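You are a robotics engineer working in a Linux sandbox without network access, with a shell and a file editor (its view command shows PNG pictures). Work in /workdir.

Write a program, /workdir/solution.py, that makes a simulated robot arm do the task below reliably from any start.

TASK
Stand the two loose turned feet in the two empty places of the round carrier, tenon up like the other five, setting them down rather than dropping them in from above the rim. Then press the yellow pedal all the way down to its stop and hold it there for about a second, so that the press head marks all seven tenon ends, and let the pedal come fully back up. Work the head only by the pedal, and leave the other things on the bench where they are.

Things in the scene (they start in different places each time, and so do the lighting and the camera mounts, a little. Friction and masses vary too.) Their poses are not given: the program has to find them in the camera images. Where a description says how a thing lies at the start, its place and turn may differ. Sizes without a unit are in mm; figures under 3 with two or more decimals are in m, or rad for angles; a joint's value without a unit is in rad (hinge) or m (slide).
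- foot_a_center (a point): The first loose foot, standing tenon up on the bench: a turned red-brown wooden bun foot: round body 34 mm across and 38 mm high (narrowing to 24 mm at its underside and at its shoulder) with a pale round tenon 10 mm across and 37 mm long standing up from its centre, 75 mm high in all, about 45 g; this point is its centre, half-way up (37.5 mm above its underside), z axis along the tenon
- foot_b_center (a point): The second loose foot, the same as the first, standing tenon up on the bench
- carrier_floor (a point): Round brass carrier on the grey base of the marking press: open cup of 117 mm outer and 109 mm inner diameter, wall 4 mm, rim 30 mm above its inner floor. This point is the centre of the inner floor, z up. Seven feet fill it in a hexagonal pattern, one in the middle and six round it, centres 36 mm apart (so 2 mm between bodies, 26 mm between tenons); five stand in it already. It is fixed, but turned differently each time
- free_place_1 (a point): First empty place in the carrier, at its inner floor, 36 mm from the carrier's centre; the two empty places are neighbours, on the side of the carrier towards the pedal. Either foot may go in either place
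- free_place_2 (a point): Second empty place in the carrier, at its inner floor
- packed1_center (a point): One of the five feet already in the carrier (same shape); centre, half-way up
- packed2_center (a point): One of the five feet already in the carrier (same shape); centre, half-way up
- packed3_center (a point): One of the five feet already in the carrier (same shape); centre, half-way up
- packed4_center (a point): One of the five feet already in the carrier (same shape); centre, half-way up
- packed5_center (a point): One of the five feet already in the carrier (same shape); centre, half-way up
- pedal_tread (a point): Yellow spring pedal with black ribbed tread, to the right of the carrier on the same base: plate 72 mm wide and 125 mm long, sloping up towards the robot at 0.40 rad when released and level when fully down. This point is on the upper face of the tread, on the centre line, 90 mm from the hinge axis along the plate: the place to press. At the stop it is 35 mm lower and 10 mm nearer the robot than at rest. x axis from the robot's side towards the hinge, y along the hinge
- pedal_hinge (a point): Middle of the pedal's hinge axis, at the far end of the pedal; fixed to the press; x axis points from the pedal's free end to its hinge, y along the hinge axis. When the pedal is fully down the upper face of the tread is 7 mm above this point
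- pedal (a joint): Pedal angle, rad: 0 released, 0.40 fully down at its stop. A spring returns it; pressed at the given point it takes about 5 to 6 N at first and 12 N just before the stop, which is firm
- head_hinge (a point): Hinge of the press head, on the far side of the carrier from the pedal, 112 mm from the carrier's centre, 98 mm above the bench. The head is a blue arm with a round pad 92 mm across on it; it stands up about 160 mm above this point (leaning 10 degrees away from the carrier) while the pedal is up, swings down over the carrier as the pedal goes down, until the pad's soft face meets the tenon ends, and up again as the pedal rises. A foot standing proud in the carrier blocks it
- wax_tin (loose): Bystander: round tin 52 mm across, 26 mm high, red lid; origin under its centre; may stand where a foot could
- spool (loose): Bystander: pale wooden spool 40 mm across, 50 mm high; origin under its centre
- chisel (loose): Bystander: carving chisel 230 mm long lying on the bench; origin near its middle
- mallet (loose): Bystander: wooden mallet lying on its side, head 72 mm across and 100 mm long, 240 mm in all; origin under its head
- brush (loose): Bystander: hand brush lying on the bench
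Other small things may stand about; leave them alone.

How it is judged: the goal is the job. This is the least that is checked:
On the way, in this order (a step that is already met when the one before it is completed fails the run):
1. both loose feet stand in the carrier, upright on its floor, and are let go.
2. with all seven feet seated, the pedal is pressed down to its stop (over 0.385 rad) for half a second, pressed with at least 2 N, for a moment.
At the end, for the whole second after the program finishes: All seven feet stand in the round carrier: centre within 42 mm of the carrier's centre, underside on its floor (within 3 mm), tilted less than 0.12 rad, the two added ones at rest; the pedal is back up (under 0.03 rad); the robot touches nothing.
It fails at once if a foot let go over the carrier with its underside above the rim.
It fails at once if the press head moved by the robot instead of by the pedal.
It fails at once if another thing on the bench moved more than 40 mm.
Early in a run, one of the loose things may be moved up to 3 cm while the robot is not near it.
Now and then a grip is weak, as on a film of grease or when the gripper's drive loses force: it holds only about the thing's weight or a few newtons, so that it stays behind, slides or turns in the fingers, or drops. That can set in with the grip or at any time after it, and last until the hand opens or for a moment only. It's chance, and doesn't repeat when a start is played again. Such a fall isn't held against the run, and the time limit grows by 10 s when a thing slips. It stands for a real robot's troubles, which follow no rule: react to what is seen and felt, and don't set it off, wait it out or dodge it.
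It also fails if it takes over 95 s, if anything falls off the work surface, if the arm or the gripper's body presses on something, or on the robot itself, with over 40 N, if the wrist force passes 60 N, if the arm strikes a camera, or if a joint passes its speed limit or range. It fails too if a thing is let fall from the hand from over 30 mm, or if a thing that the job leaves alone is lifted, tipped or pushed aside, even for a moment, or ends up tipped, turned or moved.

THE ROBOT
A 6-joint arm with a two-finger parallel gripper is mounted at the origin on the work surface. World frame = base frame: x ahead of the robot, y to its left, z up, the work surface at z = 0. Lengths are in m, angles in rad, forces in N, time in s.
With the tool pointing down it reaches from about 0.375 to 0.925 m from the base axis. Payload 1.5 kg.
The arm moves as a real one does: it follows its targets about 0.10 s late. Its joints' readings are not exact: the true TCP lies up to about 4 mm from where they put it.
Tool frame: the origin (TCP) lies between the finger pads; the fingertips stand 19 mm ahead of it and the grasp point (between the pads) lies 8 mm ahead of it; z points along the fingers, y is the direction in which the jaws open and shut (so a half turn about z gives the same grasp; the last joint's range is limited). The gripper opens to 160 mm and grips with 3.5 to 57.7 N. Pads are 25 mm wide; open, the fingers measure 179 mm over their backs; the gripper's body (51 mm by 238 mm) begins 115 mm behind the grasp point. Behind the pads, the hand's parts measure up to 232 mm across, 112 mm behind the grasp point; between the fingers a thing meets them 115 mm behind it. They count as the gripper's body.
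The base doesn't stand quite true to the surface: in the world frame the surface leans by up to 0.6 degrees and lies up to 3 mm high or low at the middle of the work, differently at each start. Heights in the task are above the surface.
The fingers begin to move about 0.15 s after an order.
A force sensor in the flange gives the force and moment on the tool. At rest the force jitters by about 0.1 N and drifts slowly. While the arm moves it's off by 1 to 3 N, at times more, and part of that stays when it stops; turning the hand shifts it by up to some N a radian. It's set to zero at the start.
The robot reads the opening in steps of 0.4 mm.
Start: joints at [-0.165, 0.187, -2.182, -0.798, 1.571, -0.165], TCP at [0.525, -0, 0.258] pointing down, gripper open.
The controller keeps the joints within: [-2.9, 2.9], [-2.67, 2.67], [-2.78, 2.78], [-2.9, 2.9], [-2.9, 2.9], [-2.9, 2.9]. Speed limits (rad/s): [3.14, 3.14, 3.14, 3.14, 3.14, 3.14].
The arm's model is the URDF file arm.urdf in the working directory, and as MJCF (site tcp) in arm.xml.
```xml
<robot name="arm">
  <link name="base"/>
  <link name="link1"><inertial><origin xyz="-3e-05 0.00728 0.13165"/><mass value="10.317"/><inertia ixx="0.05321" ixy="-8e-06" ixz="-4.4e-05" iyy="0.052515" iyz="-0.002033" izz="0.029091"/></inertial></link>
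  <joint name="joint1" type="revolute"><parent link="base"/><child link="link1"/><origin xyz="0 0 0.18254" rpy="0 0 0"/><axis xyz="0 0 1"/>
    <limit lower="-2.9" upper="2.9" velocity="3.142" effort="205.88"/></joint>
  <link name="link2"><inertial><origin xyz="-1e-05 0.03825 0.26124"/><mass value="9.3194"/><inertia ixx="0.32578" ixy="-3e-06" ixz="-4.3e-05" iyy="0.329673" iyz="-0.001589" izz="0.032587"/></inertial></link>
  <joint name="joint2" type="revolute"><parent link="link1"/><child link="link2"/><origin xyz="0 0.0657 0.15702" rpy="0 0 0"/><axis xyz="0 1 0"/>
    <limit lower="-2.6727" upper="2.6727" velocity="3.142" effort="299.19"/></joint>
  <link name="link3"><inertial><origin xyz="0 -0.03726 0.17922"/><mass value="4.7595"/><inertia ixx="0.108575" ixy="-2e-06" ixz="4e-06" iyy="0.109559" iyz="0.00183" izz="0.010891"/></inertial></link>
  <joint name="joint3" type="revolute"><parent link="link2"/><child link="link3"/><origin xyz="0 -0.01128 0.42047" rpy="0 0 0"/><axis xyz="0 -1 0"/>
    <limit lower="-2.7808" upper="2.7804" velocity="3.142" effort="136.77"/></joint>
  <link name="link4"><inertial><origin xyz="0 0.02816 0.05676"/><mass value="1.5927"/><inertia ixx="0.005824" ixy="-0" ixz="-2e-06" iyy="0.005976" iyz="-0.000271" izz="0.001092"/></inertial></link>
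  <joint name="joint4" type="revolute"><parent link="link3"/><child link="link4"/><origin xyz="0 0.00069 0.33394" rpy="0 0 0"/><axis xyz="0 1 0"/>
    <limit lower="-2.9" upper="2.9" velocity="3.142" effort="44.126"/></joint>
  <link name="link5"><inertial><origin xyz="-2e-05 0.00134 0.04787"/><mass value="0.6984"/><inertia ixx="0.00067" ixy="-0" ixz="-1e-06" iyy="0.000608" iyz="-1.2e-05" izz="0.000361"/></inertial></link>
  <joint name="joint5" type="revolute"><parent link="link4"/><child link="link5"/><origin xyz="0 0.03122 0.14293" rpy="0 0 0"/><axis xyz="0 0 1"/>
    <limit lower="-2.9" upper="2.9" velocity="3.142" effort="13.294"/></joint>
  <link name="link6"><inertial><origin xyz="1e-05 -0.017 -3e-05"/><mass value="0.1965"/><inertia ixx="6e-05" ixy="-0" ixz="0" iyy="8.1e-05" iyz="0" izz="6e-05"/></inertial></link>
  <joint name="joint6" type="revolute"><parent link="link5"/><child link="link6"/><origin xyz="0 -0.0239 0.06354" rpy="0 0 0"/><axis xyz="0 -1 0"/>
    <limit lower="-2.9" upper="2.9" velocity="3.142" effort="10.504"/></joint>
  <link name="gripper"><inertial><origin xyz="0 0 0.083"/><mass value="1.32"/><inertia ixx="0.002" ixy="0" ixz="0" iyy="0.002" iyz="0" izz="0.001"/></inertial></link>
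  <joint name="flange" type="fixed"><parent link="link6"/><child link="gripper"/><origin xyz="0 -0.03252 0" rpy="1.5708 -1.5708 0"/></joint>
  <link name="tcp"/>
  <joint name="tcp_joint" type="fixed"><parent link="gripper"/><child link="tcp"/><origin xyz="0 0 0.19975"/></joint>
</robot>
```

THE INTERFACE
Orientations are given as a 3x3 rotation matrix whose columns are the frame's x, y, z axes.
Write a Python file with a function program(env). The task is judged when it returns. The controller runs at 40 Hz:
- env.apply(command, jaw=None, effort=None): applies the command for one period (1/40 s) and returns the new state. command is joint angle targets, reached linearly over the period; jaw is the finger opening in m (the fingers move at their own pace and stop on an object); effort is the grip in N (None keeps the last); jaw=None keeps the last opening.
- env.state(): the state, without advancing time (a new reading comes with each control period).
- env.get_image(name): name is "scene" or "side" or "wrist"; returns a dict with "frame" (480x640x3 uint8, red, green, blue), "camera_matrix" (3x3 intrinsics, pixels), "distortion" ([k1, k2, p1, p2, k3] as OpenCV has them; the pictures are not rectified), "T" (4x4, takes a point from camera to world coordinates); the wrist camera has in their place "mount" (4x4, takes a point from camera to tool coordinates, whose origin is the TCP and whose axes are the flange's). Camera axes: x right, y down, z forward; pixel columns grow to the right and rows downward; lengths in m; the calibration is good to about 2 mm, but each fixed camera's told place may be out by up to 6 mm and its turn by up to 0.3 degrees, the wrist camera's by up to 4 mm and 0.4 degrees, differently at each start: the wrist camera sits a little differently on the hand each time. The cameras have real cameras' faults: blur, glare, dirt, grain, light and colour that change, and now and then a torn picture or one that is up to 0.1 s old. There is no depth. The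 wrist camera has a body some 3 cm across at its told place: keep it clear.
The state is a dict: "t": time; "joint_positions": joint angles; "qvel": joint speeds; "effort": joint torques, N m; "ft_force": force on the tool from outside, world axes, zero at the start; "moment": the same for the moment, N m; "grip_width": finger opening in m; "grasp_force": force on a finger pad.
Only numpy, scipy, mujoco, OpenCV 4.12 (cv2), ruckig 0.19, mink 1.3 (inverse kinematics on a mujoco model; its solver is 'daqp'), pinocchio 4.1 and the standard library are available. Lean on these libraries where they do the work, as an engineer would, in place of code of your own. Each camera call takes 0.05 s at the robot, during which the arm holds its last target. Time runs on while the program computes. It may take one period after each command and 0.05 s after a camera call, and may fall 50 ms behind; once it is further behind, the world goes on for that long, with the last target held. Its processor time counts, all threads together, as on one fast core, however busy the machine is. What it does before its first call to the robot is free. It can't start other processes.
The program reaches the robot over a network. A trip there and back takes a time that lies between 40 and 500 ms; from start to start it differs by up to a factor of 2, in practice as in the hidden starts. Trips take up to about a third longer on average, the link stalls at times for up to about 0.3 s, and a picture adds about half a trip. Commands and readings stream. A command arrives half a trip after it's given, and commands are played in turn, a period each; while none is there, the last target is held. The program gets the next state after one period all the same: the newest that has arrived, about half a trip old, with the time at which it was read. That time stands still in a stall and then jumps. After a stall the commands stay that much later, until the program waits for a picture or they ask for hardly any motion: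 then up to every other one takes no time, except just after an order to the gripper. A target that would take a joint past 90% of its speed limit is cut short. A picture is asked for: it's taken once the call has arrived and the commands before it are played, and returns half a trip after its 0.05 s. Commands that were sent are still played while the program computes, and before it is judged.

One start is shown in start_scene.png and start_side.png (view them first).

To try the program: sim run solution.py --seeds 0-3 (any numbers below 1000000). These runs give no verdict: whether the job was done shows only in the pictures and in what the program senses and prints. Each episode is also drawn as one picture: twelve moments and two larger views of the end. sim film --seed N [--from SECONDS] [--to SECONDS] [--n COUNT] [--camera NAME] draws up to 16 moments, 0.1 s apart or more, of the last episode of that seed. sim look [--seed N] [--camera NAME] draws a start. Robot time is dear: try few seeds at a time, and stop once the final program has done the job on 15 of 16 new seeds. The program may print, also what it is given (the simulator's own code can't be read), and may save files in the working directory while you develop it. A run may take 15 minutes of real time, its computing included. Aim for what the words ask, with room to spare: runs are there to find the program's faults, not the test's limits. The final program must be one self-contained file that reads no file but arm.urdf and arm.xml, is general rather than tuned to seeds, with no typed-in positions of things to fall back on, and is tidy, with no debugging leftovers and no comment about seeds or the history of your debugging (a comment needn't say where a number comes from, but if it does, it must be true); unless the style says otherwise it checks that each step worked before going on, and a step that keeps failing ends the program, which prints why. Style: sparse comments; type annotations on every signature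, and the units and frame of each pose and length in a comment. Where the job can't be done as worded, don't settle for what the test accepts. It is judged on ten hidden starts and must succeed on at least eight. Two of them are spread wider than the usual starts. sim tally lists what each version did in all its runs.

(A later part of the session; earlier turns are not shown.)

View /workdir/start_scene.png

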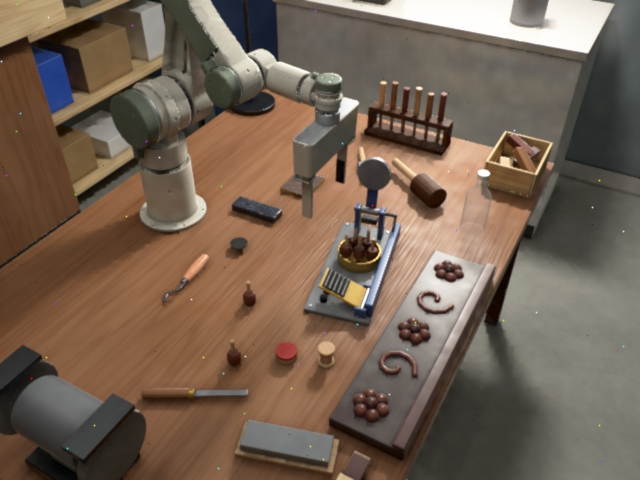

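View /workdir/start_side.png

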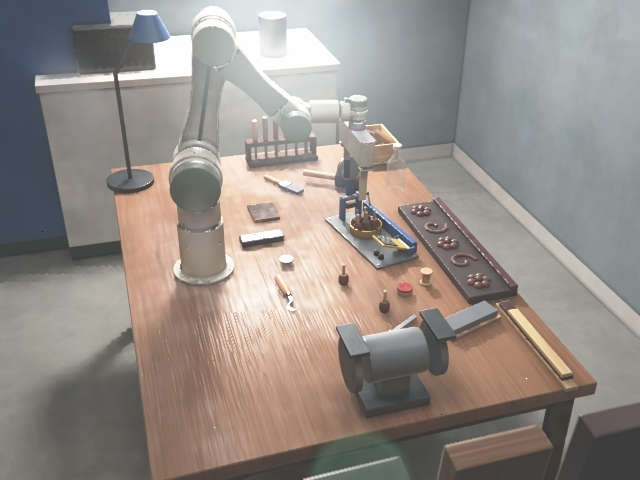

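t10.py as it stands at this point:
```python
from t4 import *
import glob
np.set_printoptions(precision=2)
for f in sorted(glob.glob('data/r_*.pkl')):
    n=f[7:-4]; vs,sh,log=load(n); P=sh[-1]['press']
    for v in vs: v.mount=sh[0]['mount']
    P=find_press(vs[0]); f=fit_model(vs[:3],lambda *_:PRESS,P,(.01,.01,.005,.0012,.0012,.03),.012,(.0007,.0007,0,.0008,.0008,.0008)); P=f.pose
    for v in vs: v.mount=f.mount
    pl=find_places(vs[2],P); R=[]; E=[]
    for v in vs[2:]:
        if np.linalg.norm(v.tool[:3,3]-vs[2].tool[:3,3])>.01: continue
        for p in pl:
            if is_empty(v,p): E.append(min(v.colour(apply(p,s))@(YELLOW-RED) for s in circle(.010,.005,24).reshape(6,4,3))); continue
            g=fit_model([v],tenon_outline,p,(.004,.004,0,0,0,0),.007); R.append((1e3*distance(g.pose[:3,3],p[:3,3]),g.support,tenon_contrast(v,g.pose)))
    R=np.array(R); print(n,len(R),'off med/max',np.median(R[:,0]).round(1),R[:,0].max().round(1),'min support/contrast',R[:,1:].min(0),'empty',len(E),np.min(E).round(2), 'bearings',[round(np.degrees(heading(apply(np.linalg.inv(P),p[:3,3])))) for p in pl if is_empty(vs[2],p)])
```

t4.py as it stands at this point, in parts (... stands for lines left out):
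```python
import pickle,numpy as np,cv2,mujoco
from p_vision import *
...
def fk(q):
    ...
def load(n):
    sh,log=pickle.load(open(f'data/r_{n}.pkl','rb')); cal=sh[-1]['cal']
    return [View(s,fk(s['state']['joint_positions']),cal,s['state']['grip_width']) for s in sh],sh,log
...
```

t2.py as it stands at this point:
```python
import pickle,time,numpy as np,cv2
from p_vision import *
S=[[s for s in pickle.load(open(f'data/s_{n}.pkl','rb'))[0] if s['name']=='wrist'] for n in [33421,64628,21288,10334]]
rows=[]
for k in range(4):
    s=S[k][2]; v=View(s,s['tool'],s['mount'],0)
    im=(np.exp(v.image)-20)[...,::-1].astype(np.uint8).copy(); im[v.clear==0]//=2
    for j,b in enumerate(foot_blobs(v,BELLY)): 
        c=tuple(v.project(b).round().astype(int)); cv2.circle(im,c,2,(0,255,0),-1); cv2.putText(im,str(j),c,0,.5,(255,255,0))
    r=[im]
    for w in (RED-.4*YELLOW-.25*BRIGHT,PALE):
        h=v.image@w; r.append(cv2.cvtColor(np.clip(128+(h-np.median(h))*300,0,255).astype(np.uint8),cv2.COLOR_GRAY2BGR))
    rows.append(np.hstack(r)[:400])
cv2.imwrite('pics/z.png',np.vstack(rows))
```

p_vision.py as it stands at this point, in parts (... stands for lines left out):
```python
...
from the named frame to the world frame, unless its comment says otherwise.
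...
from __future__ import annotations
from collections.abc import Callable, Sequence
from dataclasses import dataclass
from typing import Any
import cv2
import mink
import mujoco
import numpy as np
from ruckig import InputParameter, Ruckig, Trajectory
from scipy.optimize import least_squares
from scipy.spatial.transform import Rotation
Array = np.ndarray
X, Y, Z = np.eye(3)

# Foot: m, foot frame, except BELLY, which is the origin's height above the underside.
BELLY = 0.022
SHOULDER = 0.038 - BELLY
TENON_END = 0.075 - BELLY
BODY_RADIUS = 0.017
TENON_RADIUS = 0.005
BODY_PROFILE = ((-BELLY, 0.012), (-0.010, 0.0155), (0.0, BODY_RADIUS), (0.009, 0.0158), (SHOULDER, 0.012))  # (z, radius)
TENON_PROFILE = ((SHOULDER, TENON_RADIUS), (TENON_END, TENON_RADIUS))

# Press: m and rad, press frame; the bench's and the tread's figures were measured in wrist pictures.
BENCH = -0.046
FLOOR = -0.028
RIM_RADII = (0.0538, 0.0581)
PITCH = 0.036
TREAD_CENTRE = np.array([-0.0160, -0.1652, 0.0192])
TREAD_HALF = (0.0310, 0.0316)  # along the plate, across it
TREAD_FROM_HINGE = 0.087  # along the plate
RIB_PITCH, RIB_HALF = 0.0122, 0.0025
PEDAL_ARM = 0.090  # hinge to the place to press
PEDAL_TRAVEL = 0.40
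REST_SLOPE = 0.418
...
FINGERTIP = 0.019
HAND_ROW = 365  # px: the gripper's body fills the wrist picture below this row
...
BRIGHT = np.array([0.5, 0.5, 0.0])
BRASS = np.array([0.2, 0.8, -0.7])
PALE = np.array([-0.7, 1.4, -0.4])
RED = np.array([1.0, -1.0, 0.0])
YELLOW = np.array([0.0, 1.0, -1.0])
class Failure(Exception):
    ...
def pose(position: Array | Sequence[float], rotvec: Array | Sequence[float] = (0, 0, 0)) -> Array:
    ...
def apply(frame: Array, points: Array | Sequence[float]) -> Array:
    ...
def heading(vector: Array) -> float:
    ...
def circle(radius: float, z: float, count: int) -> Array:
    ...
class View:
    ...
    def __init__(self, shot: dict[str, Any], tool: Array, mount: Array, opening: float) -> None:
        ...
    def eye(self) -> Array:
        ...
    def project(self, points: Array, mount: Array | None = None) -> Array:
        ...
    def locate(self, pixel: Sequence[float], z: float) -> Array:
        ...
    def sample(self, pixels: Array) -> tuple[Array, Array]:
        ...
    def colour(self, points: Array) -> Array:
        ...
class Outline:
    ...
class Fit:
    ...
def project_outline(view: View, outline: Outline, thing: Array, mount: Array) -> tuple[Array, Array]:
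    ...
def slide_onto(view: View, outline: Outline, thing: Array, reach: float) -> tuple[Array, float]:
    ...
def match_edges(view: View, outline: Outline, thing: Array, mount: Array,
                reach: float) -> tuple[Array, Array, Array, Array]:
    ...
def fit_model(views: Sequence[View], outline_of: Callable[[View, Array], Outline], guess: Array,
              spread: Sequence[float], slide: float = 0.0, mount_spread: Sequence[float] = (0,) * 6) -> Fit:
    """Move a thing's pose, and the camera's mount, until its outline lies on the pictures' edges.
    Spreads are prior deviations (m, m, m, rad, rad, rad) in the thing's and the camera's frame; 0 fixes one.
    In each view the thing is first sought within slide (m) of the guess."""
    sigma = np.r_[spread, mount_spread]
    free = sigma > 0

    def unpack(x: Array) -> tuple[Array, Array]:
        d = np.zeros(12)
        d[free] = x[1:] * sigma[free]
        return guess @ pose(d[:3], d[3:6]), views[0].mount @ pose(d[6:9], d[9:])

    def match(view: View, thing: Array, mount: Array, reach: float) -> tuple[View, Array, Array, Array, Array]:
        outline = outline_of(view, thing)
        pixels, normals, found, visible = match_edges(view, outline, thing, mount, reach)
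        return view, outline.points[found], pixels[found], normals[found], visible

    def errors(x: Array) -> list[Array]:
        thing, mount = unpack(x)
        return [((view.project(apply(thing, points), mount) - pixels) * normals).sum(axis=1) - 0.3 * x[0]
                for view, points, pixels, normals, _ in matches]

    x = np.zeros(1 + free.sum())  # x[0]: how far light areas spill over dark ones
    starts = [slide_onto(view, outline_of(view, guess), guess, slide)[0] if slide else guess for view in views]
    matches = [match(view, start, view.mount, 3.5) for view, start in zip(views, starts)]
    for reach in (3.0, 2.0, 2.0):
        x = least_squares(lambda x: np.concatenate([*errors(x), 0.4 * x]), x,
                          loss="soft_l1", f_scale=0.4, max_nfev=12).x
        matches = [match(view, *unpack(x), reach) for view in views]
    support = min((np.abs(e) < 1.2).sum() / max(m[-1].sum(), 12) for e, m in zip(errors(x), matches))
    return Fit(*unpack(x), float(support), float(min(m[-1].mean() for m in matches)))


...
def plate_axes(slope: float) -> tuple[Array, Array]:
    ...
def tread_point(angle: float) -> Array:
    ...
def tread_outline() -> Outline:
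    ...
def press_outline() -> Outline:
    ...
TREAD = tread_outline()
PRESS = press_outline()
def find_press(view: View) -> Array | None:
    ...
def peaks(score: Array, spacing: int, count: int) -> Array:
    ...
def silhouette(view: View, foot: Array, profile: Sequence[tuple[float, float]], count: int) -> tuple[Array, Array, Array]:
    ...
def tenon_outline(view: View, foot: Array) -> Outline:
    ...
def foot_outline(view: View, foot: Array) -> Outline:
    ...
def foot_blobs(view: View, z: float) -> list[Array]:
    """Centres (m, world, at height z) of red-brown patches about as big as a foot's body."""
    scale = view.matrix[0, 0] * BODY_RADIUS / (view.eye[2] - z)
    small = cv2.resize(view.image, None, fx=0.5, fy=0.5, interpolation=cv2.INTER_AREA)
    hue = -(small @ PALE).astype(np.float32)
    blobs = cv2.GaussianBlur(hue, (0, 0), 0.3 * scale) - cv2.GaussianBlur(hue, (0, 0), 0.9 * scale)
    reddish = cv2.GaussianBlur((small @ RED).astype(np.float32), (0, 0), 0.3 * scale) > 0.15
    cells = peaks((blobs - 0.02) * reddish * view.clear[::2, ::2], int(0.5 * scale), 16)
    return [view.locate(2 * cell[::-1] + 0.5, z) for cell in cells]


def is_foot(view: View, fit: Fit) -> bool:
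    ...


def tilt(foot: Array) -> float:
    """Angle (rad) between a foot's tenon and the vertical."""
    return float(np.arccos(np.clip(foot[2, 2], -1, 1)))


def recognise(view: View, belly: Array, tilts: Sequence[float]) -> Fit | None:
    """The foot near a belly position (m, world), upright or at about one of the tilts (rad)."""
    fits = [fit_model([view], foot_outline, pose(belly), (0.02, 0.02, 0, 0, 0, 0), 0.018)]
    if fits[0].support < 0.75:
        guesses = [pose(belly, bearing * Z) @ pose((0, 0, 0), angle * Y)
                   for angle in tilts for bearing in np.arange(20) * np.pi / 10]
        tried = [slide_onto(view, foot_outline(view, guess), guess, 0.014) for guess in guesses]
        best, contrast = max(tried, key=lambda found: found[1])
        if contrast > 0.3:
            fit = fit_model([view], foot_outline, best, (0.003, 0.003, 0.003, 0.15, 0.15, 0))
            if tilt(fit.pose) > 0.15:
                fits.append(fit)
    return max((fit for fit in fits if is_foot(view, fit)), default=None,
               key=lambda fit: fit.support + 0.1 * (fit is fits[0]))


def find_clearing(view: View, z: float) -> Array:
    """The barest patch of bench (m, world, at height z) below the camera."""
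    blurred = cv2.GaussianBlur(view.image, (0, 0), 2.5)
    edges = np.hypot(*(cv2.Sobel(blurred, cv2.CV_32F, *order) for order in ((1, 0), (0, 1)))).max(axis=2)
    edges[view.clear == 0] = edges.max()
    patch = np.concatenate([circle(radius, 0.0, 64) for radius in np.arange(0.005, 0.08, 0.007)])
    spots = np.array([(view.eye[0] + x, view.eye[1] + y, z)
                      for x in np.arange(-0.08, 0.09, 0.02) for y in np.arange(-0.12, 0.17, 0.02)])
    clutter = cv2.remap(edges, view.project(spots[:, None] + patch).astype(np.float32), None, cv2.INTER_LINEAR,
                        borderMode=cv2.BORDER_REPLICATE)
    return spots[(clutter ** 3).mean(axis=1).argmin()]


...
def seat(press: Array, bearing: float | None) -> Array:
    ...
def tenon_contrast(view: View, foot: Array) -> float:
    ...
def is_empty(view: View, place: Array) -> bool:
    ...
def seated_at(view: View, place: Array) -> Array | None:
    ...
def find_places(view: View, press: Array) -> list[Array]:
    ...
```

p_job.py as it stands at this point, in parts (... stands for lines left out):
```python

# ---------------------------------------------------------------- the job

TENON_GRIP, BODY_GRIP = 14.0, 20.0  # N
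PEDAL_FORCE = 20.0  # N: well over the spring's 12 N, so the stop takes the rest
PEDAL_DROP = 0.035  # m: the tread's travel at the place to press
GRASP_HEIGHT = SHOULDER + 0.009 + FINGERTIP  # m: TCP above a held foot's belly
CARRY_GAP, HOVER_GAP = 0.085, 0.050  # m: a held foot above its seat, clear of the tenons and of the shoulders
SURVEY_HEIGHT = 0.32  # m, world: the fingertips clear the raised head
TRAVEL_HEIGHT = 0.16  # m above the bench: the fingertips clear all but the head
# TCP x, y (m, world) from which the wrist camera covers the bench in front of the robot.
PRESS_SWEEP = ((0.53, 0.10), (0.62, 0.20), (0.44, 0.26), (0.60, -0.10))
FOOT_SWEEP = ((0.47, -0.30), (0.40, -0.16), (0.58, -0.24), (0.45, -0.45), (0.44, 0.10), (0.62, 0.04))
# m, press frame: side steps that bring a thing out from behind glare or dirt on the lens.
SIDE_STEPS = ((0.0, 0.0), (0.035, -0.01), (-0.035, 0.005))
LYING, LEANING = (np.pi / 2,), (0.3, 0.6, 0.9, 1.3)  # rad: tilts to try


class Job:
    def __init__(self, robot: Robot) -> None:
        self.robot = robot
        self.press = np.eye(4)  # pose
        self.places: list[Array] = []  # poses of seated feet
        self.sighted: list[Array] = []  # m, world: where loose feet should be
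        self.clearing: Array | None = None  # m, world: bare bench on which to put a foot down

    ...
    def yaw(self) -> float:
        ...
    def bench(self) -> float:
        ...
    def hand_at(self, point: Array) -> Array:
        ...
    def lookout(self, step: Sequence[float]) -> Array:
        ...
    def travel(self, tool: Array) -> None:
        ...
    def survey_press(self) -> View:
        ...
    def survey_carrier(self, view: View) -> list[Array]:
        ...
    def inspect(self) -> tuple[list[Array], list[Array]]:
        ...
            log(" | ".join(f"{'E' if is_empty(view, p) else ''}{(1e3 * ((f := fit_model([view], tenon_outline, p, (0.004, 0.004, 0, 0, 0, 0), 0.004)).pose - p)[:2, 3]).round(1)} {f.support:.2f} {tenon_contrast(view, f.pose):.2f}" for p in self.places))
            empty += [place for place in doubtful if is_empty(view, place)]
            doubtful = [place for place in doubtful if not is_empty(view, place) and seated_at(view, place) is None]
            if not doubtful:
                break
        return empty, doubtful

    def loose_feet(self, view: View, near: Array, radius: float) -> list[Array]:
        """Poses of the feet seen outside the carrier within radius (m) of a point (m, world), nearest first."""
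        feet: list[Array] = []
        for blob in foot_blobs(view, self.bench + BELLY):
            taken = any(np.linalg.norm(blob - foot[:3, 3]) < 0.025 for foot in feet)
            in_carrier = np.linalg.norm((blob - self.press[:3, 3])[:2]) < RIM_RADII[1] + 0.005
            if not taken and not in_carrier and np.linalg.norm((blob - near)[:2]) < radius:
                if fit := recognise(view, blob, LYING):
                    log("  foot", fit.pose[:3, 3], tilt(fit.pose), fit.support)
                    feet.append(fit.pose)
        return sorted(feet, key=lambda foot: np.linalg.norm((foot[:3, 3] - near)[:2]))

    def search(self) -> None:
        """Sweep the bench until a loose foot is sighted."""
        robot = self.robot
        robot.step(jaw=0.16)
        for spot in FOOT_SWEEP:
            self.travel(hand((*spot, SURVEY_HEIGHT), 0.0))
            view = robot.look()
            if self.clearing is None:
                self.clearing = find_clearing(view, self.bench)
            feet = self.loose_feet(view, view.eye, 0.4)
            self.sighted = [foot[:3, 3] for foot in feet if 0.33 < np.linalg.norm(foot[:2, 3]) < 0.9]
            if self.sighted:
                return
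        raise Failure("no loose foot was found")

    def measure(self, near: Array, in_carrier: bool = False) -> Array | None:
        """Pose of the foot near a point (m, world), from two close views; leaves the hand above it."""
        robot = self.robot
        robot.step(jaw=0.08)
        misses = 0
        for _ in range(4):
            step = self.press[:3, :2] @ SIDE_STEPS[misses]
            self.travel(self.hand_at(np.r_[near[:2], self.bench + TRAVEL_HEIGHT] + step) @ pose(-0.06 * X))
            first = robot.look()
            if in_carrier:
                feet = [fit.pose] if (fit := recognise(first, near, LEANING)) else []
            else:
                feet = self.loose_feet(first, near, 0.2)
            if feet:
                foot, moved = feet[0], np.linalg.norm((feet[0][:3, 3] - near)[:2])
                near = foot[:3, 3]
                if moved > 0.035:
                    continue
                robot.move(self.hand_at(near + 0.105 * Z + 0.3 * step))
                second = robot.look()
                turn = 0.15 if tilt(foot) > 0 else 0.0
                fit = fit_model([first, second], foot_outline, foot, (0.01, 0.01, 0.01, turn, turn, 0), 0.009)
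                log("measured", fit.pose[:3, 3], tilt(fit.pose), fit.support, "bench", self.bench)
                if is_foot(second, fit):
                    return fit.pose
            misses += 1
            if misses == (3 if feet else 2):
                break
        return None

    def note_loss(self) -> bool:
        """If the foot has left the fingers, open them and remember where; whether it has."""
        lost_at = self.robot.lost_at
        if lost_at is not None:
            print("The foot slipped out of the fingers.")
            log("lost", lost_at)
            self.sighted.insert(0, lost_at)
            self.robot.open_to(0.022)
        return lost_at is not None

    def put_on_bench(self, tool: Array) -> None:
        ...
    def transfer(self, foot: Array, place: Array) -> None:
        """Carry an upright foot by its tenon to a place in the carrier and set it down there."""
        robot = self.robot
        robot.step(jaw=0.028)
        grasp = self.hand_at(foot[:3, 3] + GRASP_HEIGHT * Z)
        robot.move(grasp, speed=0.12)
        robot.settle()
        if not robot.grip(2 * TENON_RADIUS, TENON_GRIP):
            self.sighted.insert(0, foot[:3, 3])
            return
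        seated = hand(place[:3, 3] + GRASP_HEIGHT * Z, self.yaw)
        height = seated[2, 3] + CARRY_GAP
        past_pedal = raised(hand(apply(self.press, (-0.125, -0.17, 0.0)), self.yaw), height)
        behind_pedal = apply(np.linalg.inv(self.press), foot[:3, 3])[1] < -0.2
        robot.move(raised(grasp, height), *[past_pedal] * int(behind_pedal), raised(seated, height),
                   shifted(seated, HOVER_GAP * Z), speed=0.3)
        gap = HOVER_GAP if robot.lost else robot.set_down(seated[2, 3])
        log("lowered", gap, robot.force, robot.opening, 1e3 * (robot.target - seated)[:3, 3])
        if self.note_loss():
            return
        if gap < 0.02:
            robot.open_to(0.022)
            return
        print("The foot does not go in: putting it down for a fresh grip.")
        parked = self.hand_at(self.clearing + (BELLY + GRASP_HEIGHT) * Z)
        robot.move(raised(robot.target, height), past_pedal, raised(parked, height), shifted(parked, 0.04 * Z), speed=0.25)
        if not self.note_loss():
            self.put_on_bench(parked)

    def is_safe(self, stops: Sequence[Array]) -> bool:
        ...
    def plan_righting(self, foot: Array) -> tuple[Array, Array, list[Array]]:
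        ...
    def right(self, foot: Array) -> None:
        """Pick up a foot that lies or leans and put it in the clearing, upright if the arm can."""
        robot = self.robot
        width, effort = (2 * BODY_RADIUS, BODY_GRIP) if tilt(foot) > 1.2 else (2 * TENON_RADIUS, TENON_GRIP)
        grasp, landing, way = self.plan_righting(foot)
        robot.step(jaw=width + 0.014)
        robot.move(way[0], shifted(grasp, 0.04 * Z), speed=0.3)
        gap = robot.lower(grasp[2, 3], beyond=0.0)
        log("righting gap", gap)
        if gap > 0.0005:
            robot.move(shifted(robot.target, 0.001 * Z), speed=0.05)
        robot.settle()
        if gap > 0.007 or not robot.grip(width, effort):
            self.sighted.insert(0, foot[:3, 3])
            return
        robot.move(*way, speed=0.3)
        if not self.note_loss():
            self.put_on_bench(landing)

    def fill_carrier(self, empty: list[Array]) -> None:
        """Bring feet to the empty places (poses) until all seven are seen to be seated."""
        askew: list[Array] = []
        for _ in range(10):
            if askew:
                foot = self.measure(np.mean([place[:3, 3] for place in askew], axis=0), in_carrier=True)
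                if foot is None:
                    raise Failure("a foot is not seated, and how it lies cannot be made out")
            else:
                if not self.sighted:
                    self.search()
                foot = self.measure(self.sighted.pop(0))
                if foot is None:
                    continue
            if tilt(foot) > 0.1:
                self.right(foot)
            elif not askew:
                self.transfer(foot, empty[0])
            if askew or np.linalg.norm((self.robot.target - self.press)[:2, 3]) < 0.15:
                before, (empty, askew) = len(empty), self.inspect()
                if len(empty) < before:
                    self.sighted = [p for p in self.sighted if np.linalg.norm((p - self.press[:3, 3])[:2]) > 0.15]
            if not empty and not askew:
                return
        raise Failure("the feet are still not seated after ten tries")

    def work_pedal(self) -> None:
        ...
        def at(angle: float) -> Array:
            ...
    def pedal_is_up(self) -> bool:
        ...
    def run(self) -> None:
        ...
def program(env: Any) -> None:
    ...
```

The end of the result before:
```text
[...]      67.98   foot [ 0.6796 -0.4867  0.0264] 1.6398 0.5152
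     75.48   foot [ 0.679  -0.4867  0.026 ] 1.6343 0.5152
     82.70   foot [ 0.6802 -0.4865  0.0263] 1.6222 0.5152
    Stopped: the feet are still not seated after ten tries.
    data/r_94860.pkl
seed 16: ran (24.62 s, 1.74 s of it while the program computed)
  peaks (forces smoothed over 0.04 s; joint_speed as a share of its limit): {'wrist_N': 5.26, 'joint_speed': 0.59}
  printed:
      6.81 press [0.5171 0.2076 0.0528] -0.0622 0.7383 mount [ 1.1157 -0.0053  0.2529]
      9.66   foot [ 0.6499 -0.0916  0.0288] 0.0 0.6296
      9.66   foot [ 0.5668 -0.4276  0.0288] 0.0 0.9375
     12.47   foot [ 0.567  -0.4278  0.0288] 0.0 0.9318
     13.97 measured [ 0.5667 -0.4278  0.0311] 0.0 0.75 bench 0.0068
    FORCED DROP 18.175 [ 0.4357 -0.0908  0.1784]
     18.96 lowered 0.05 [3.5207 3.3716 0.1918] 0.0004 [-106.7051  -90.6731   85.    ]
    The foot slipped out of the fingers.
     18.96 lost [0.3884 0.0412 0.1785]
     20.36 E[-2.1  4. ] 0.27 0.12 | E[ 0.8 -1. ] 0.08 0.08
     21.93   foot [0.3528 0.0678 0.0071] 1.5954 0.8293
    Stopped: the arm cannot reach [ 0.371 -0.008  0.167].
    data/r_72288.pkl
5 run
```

```bash
cd /workdir; cat > mont2.py <<'E'
import pickle,sys,numpy as np,cv2
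T=[]
for a in sys.argv[1:]:
    n,i=a.split(':'); sh,log=pickle.load(open(f'data/r_{n}.pkl','rb'))
    im=sh[int(i)]['frame'][:400,:,::-1].copy(); cv2.putText(im,f"{a} t={sh[int(i)]['state']['t']:.1f}",(5,20),0,.6,(0,255,0),2); T.append(im)
T+=[T[0]*0]*(-len(T)%3); cv2.imwrite('pics/z.png',np.vstack([np.hstack(T[i:i+3]) for i in range(0,len(T),3)]))
E
python3 mont2.py 94860:3 94860:10 72288:3 29524:3 90951:7 90951:8 90951:12 90951:13 90951:14
```

View /workdir/pics/z.png

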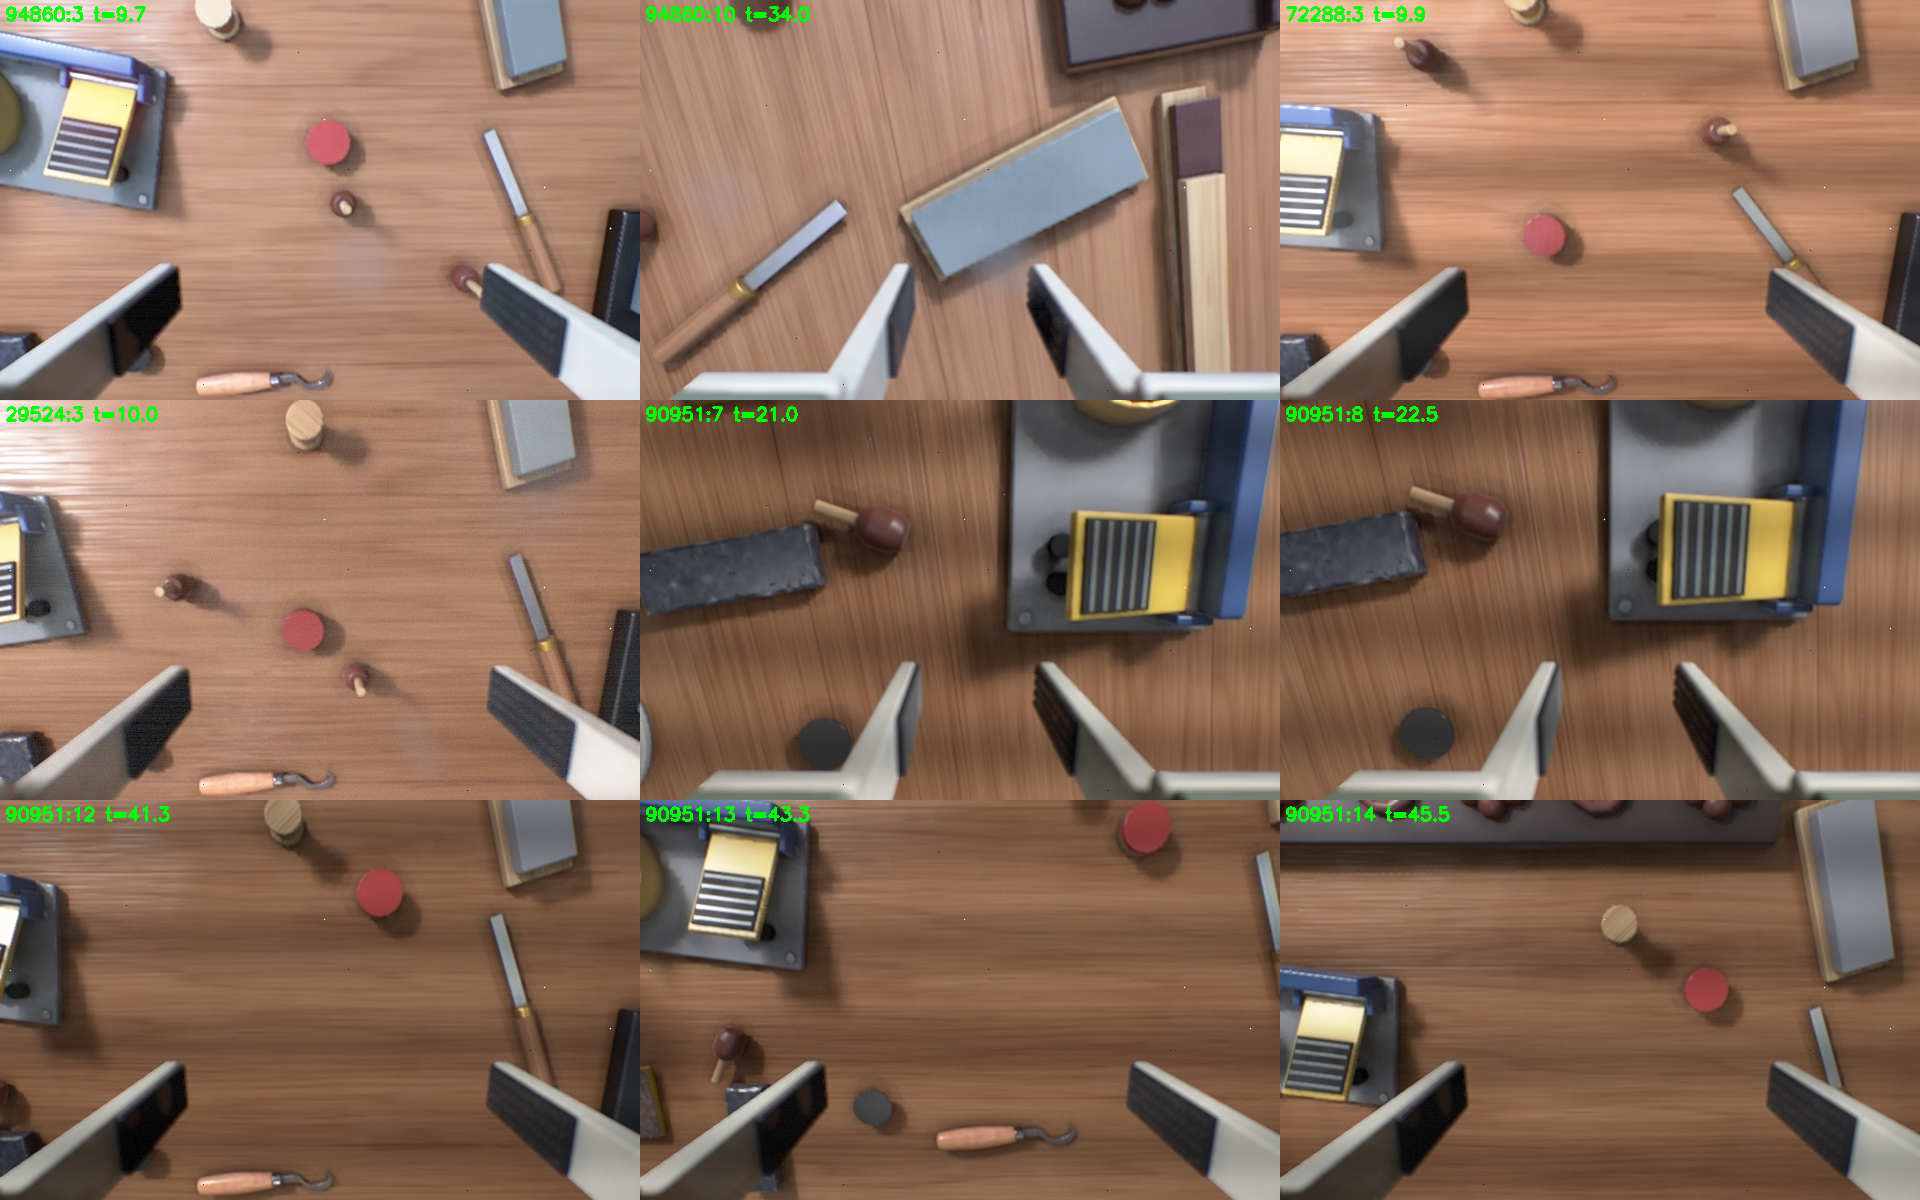

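```bash
cd /workdir; python3 - <<'E'
s=open('p_vision.py').read()
a=s.index("def recognise"); b=s.index("def find_clearing")
s=s[:a]+'''def recognise(view: View, belly: Array, tilts: Sequence[float], reach: float) -> Fit | None:
    """The foot within reach (m) of a belly position (m, world), upright or at about one of the tilts (rad)."""

    def best_of(centre: Array, attitudes: Sequence[tuple[float, float]], slide: float) -> Array:
        guesses = [pose(centre, bearing * Z) @ pose((0, 0, 0), angle * Y) for bearing, angle in attitudes]
        return max((slide_onto(view, foot_outline(view, g), g, slide) for g in guesses), key=lambda found: found[1])[0]

    upright = fit_model([view], foot_outline, pose(belly), (0.02, 0.02, 0, 0, 0, 0), reach)
    found = upright if is_foot(view, upright) else None
    if tilts and (found is None or found.support < 0.75):
        rough = best_of(belly, [(b, t) for b in np.arange(12) * np.pi / 6 for t in tilts], 0.7 * reach)
        fine = best_of(rough[:3, 3], [(b, t) for b in np.arange(48) * np.pi / 24 for t in tilts], 0.003)
        fallen = fit_model([view], foot_outline, fine, (0.002, 0.002, 0.0005, 0.15, 0.15, 0))
        if is_foot(view, fallen) and tilt(fallen.pose) > 0.15 and fallen.support > (found.support + 0.1 if found else 0.55):
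            return fallen
    return found


'''+s[b:]
open('p_vision.py','w').write(s)
E
cat > t12.py <<'E'
from t4 import *
import time
np.set_printoptions(precision=3)
T=[]
for n,idx in ((90951,(7,8,13)),(61224,(6,7,8,9,10,11,12)),(13702,(6,7,8)),(29524,(6,)),(72288,(7,)),(94860,(3,))):
    vs,sh,log=load(n); P=sh[-1]['press']
    for i in idx:
        v=vs[i]; t=time.process_time(); bl=foot_blobs(v,P[2,3]+BENCH+BELLY)
        for k,b in enumerate(bl):
            f=recognise(v,b,(np.pi/2,),.018)
            if f and tilt(f.pose)>0:
                print(n,i,k,f.pose[:3,3],round(tilt(f.pose),2),round(f.support,2))
                c=v.project(apply(f.pose,[0,0,.015])).round().astype(int); im=cv2.copyMakeBorder((np.exp(v.image)-20)[...,::-1].astype(np.uint8),70,70,70,70,0)
                im=cv2.resize(im[c[1]+10:c[1]+130,c[0]+10:c[0]+130],None,fx=4,fy=4,interpolation=cv2.INTER_CUBIC)
                for u in v.project(apply(f.pose,foot_outline(v,f.pose).points)): cv2.circle(im,tuple(((u-c+60.5)*4-.5).round().astype(int)),1,(0,255,0),-1)
                T.append(im)
        print('  ',n,i,len(bl),'blobs',round(time.process_time()-t,2),'s')
T+=[T[0]*0]*(-len(T)%4); cv2.imwrite('pics/z.png',np.vstack([np.hstack(T[i:i+4]) for i in range(0,len(T),4)]))
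E
OMP_NUM_THREADS=1 python3 t12.py
```

View /workdir/pics/z.png

```text
90951 7 0 [0.352 0.142 0.025] 1.55 0.6
   90951 7 16 blobs 1.16 s
   90951 8 16 blobs 1.16 s
   90951 13 16 blobs 1.03 s
61224 6 0 [ 0.413 -0.309 -0.003] 1.57 0.72
   61224 6 16 blobs 1.13 s
61224 7 0 [ 0.415 -0.311 -0.002] 1.52 0.76
   61224 7 13 blobs 0.79 s
61224 8 0 [ 0.413 -0.312  0.01 ] 1.52 0.91
   61224 8 9 blobs 0.69 s
61224 9 1 [ 0.479 -0.287  0.019] 1.58 0.82
   61224 9 13 blobs 0.88 s
61224 10 1 [ 0.479 -0.287  0.021] 1.53 0.72
   61224 10 10 blobs 0.71 s
61224 11 1 [ 0.479 -0.287  0.019] 1.57 0.78
   61224 11 13 blobs 0.84 s
61224 12 1 [ 0.479 -0.287  0.02 ] 1.49 0.71
   61224 12 10 blobs 0.73 s
13702 6 2 [ 0.615 -0.208  0.002] 1.52 0.83
   13702 6 14 blobs 1.01 s
13702 7 2 [ 0.613 -0.206  0.011] 1.52 0.77
   13702 7 16 blobs 1.16 s
13702 8 0 [ 0.612 -0.206  0.015] 1.71 0.79
   13702 8 14 blobs 1.07 s
29524 6 0 [0.341 0.023 0.007] 1.45 0.73
   29524 6 16 blobs 1.2 s
72288 7 1 [0.352 0.069 0.002] 1.61 0.83
   72288 7 16 blobs 1.24 s
   94860 3 16 blobs 1.0 s
```

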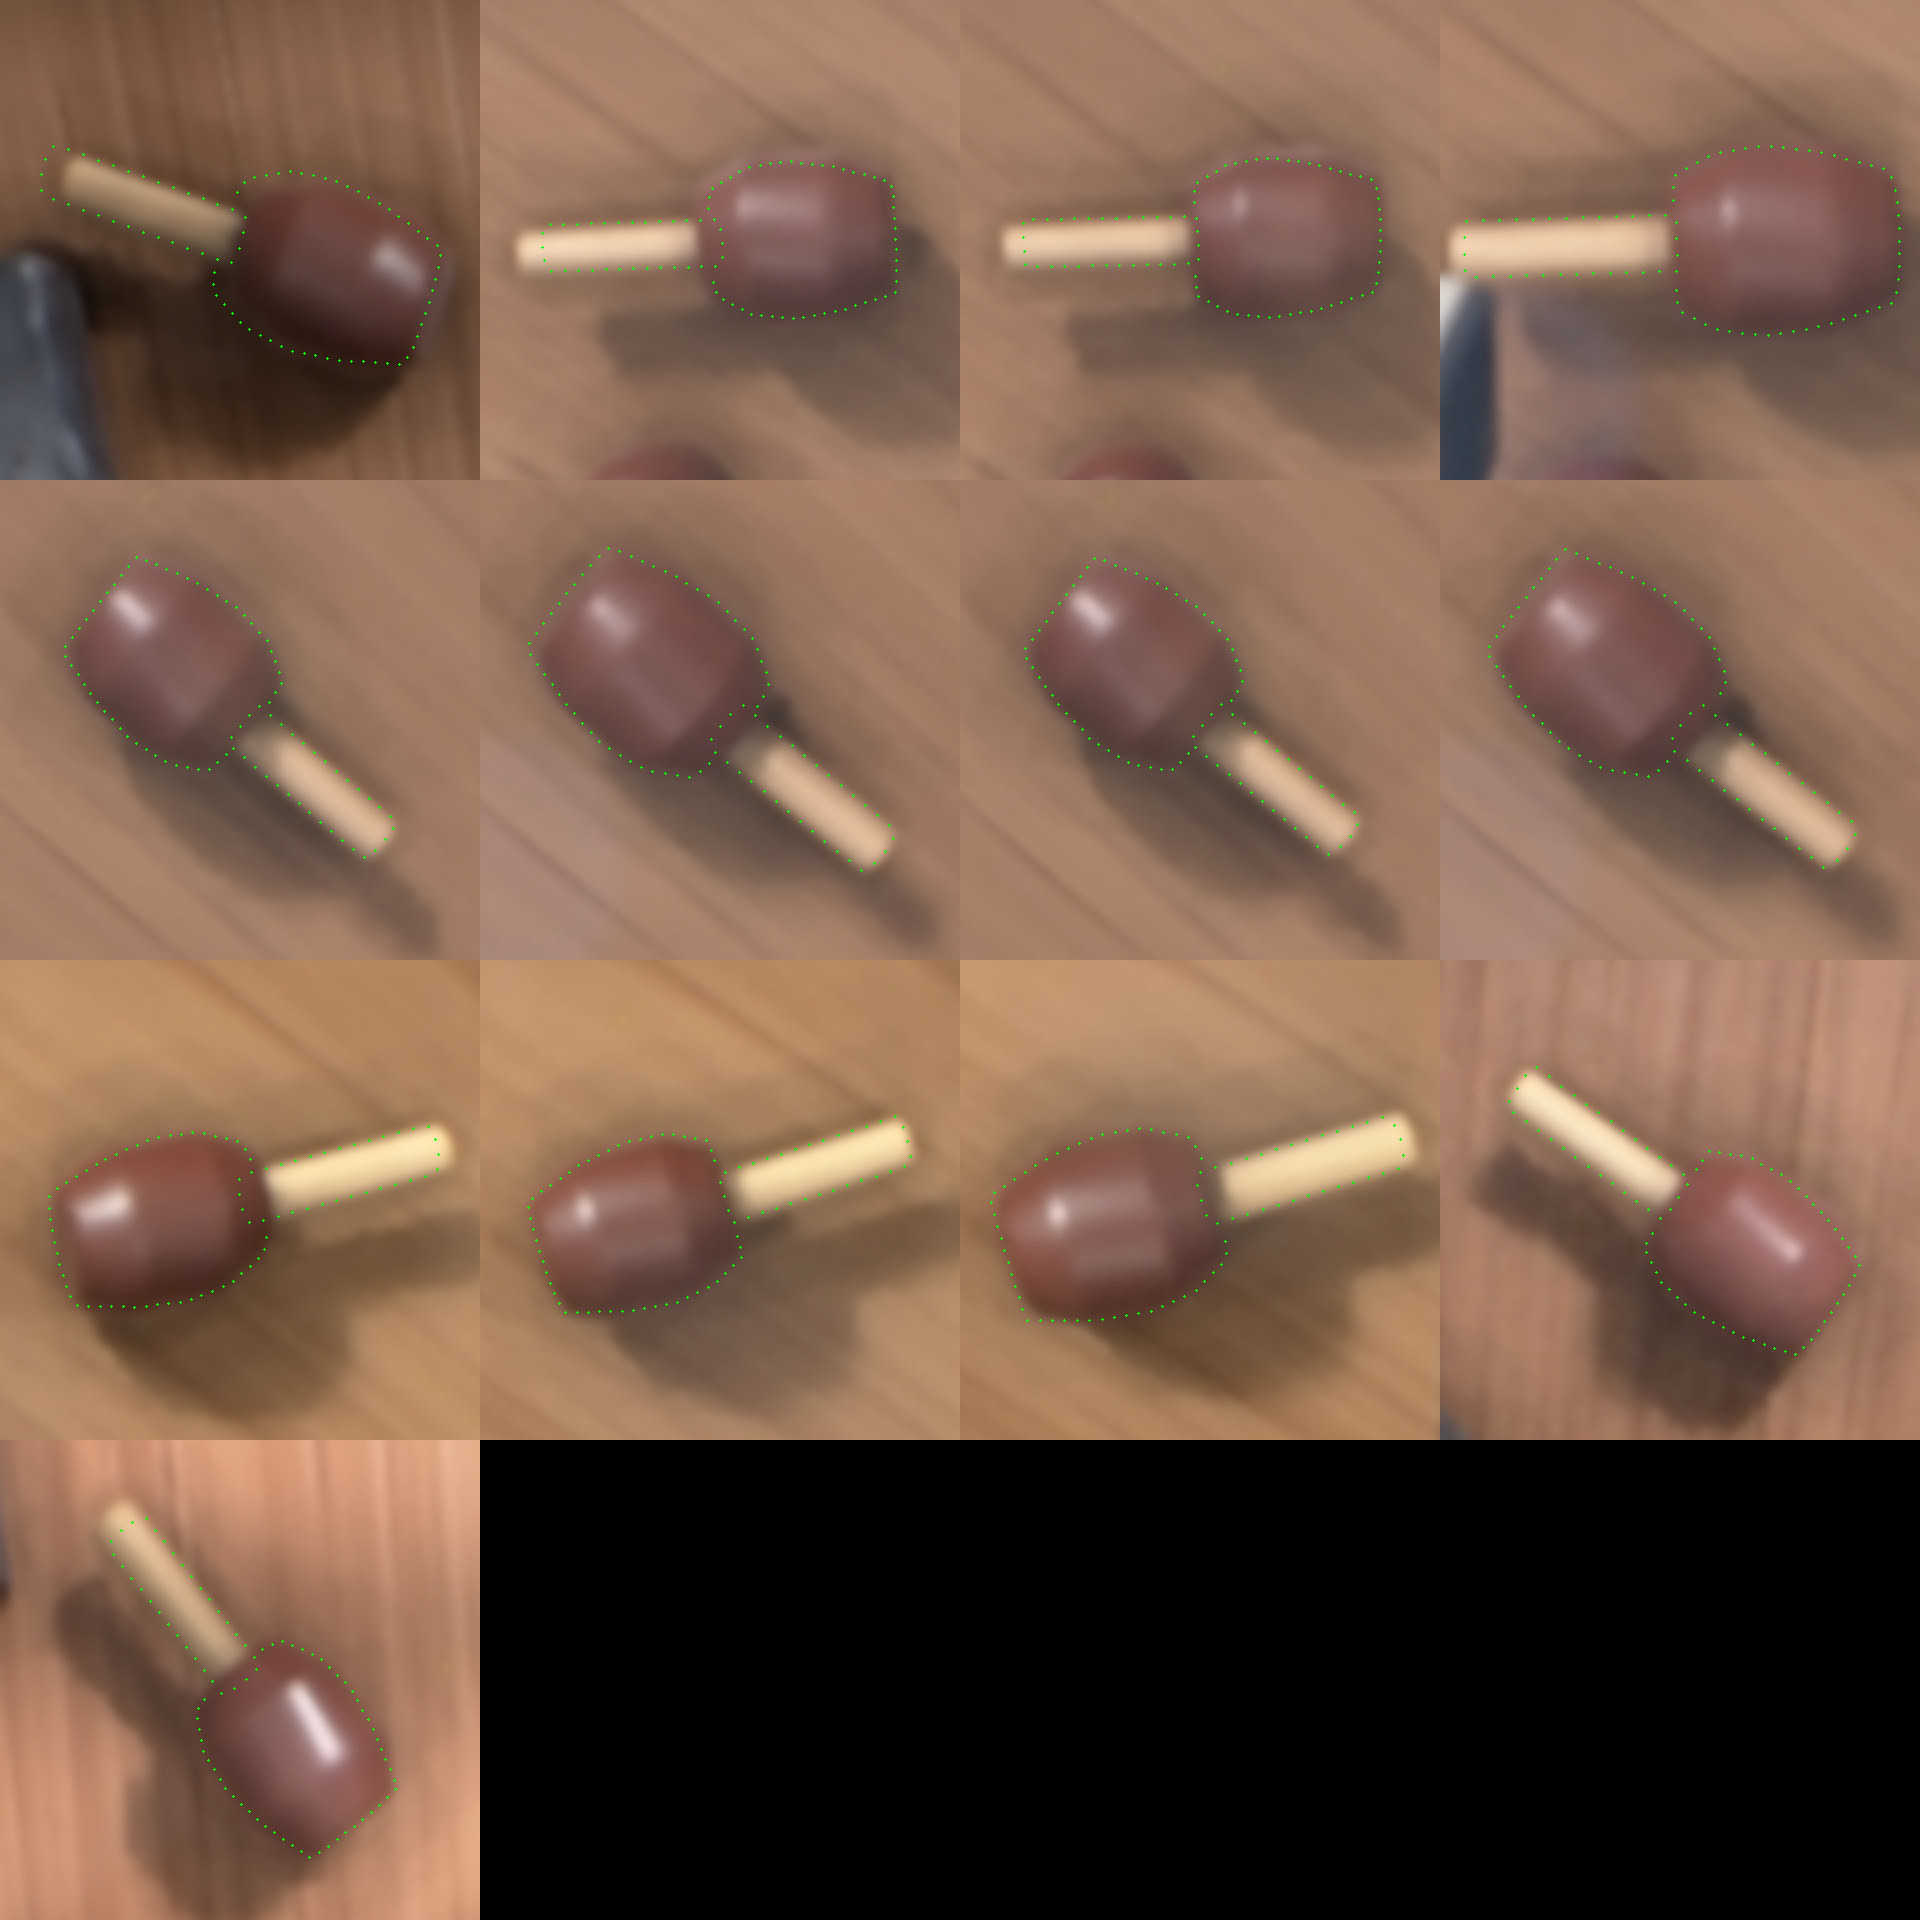

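```bash
cd /workdir; python3 - <<'E'
s=open('p_vision.py').read()
s=s.replace("((-BELLY, 0.012), (-0.010, 0.0155), (0.0, BODY_RADIUS), (0.009, 0.0158), (SHOULDER, 0.012))","((-BELLY, 0.012), (-0.009, BODY_RADIUS), (0.007, BODY_RADIUS), (SHOULDER, 0.012))")
s=s.replace("return guess @ pose(d[:3], d[3:6]), views","return pose(d[:3]) @ guess @ pose((0, 0, 0), d[3:6]), views")
s=s.replace('''    Spreads are prior deviations (m, m, m, rad, rad, rad) in the thing's and the camera's frame; 0 fixes one.
''','''    Spreads are prior deviations of three shifts (m) and three turns (rad); 0 fixes one. The thing shifts in
    the world frame and turns in its own; the mount does both in the camera's.
''')
s=s.replace("(0.002, 0.002, 0.0005, 0.15, 0.15, 0)","(0.003, 0.003, 0, 0.15, 0.15, 0)")
s=s.replace('''    """Centres (m, world, at height z) of red-brown patches about as big as a foot's body."""''','''    """Centres (m, world, at height z) of red-brown patches about as big as a foot's body, likeliest first."""''')
open('p_vision.py','w').write(s)

s=open('p_job.py').read()
s=s.replace("CARRY_GAP, HOVER_GAP = 0.085, 0.050  # m: a held foot above its seat, clear of the tenons and of the shoulders",
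"CARRY_GAP, HOVER_GAP = 0.088, 0.050  # m: a held foot above its seat, clear of pedal and tenons, and of the shoulders\nINNER_REACH = 0.39  # m from the base axis")
s=s.replace("FOOT_SWEEP = ((0.47, -0.30), (0.40, -0.16), (0.58, -0.24), (0.45, -0.45), (0.44, 0.10), (0.62, 0.04))","FOOT_SWEEP = ((0.46, -0.28), (0.38, -0.40), (0.58, -0.20), (0.42, -0.04), (0.58, 0.08), (0.54, -0.42))")
s=s.replace('''        self.clearing: Array''','''        self.refuted: list[Array] = []  # m, world: sightings that a close look did not bear out
        self.fallen: Array | None = None  # m, world: where a foot last slipped
        self.clearing: Array''')
s=s.replace('''    def loose_feet(self, view: View, near: Array, radius: float) -> list[Array]:''','''    def loose_feet(self, view: View, near: Array, radius: float) -> list[Array]:''')
s=s.replace('''        for blob in foot_blobs(view, self.bench + BELLY):
''','''        for rank, blob in enumerate(foot_blobs(view, self.bench + BELLY)):
            tilts = LYING if self.fallen is not None and rank < 8 else ()
''').replace("recognise(view, blob, LYING, 0.018)","recognise(view, blob, tilts, 0.018)")
a=s.index("    def search"); b=s.index("    def measure")
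s=s[:a]+'''    def search(self) -> None:
        """Sweep the bench until a loose foot is sighted, starting where one fell."""
        robot = self.robot
        robot.step(jaw=0.0)
        spots = [np.array([*spot, SURVEY_HEIGHT]) for spot in FOOT_SWEEP]
        if self.fallen is not None:
            spots.sort(key=lambda spot: distance(spot, self.fallen))
        for spot in spots:
            if spot[1] > -0.15:
                robot.move(raised(robot.target, SURVEY_HEIGHT))
            self.travel(hand(spot, 0.0))
            view = robot.look()
            if self.clearing is None:
                self.clearing = find_clearing(view, self.bench)
            bellies = [foot[:3, 3] for foot in self.loose_feet(view, view.eye, 0.4)]
            self.sighted = [belly for belly in bellies if all(distance(belly, other) > 0.02 for other in self.refuted)]
            if self.sighted:
                return
        raise Failure("no loose foot was found")

'''+s[b:]
s=s.replace('''            if spot[1] > -0.15:
                robot.move(raised(robot.target, SURVEY_HEIGHT))
''','')
s=s.replace('''            self.travel(self.hand_at(np.r_[near[:2], self.bench + TRAVEL_HEIGHT] + step) @ pose(-0.06 * X))
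''','''            self.travel(reachable(self.hand_at(np.r_[near[:2], self.bench + TRAVEL_HEIGHT] + step) @ pose(-0.06 * X)))
''').replace("robot.move(self.hand_at(near + 0.105 * Z + 0.3 * step))","robot.move(reachable(self.hand_at(near + 0.105 * Z + 0.3 * step)))")
s=s.replace('''class Job:''','''def reachable(tool: Array) -> Array:
    """A tool pose moved straight out from the base axis, if it is too near it."""
    outward = tool[:3, 3] * (1, 1, 0)
    return shifted(tool, outward * max(INNER_REACH / np.linalg.norm(outward) - 1, 0.0))


class Job:''')
s=s.replace('''            self.sighted.insert(0, lost_at)
''','''            self.fallen = lost_at
            self.sighted.insert(0, lost_at)
''')
s=s.replace('''        past_pedal = raised(hand(apply(self.press, (-0.125, -0.17, 0.0)), self.yaw), height)
        behind_pedal = apply(np.linalg.inv(self.press), foot[:3, 3])[1] < -0.2
        robot.move(raised(grasp, height), *[past_pedal] * int(behind_pedal), raised(seated, height),
                   shifted(seated, HOVER_GAP * Z), speed=0.3)''','''        robot.move(raised(grasp, height), raised(seated, height), shifted(seated, HOVER_GAP * Z), speed=0.3)''').replace("height), past_pedal, raised(parked","height), raised(parked")
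s=s.replace('''            self.sighted.insert(0, foot[:3, 3])
            return
        seated''','''            self.fallen = foot[:3, 3]
            self.sighted.insert(0, foot[:3, 3])
            return
        seated''')
s=s.replace('''                foot = self.measure(self.sighted.pop(0))
                if foot is None:
                    continue''','''                spot = self.sighted.pop(0)
                foot = self.measure(spot)
                if foot is None:
                    self.refuted.append(spot)
                    continue''')
open('p_job.py','w').write(s)
E
OMP_NUM_THREADS=1 python3 t12.py | grep -v blobs; python3 t10.py | cut -c1-80
```

```text
90951 7 0 [0.352 0.142 0.029] 1.68 0.56
61224 7 0 [ 0.414 -0.31   0.025] 1.6 0.59
61224 8 0 [ 0.416 -0.309  0.025] 1.63 0.63
61224 9 1 [ 0.479 -0.286  0.025] 1.68 0.72
61224 10 1 [ 0.48  -0.286  0.025] 1.64 0.73
61224 11 1 [ 0.479 -0.287  0.025] 1.69 0.73
61224 12 1 [ 0.479 -0.287  0.025] 1.65 0.71
13702 6 2 [ 0.612 -0.205  0.018] 1.73 0.56
13702 7 2 [ 0.613 -0.206  0.018] 1.58 0.73
13702 8 0 [ 0.613 -0.206  0.018] 2.03 0.66
11631 32 off med/max 0.8 1.8 min support/contrast [0.69 0.42] empty 3 0.28 beari
13702 32 off med/max 0.7 1.4 min support/contrast [0.62 0.4 ] empty 3 0.12 beari
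2265 30 off med/max 0.6 1.2 min support/contrast [0.79 0.79] empty 5 0.09 bearin
24593 30 off med/max 1.4 2.1 min support/contrast [0.69 0.63] empty 5 0.24 beari
29524 5 off med/max 1.0 1.4 min support/contrast [0.79 0.79] empty 2 0.18 bearin
45500 65 off med/max 2.6 6.4 min support/contrast [0.77 0.57] empty 12 0.26 bear
49045 16 off med/max 0.7 1.3 min support/contrast [0.79 0.74] empty 5 0.17 beari
49871 36 off med/max 0.4 0.8 min support/contrast [0.73 0.43] empty 6 0.3 bearin
52051 51 off med/max 0.9 8.3 min support/contrast [0.73 0.73] empty 5 0.24 beari
56045 32 off med/max 0.6 3.9 min support/contrast [0.77 0.48] empty 3 0.19 beari
58437 30 off med/max 0.9 1.1 min support/contrast [0.69 0.52] empty 5 0.24 beari
60117 30 off med/max 1.1 2.0 min support/contrast [0.65 0.49] empty 5 0.21 beari
61224 18 off med/max 0.6 1.4 min support/contrast [0.71 0.5 ] empty 3 0.11 beari
63008 32 off med/max 0.8 1.3 min support/contrast [0.79 0.68] empty 3 0.17 beari
651 36 off med/max 0.9 2.3 min support/contrast [0.77 0.24] empty 6 0.1 bearings
72288 10 off med/max 0.9 1.6 min support/contrast [0.79 0.71] empty 4 0.2 bearin
90951 16 off med/max 0.8 2.1 min support/contrast [0.79 0.7 ] empty 5 0.2 bearin
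94860 16 off med/max 0.9 1.7 min support/contrast [0.71 0.73] empty 5 0.2 bearin
```

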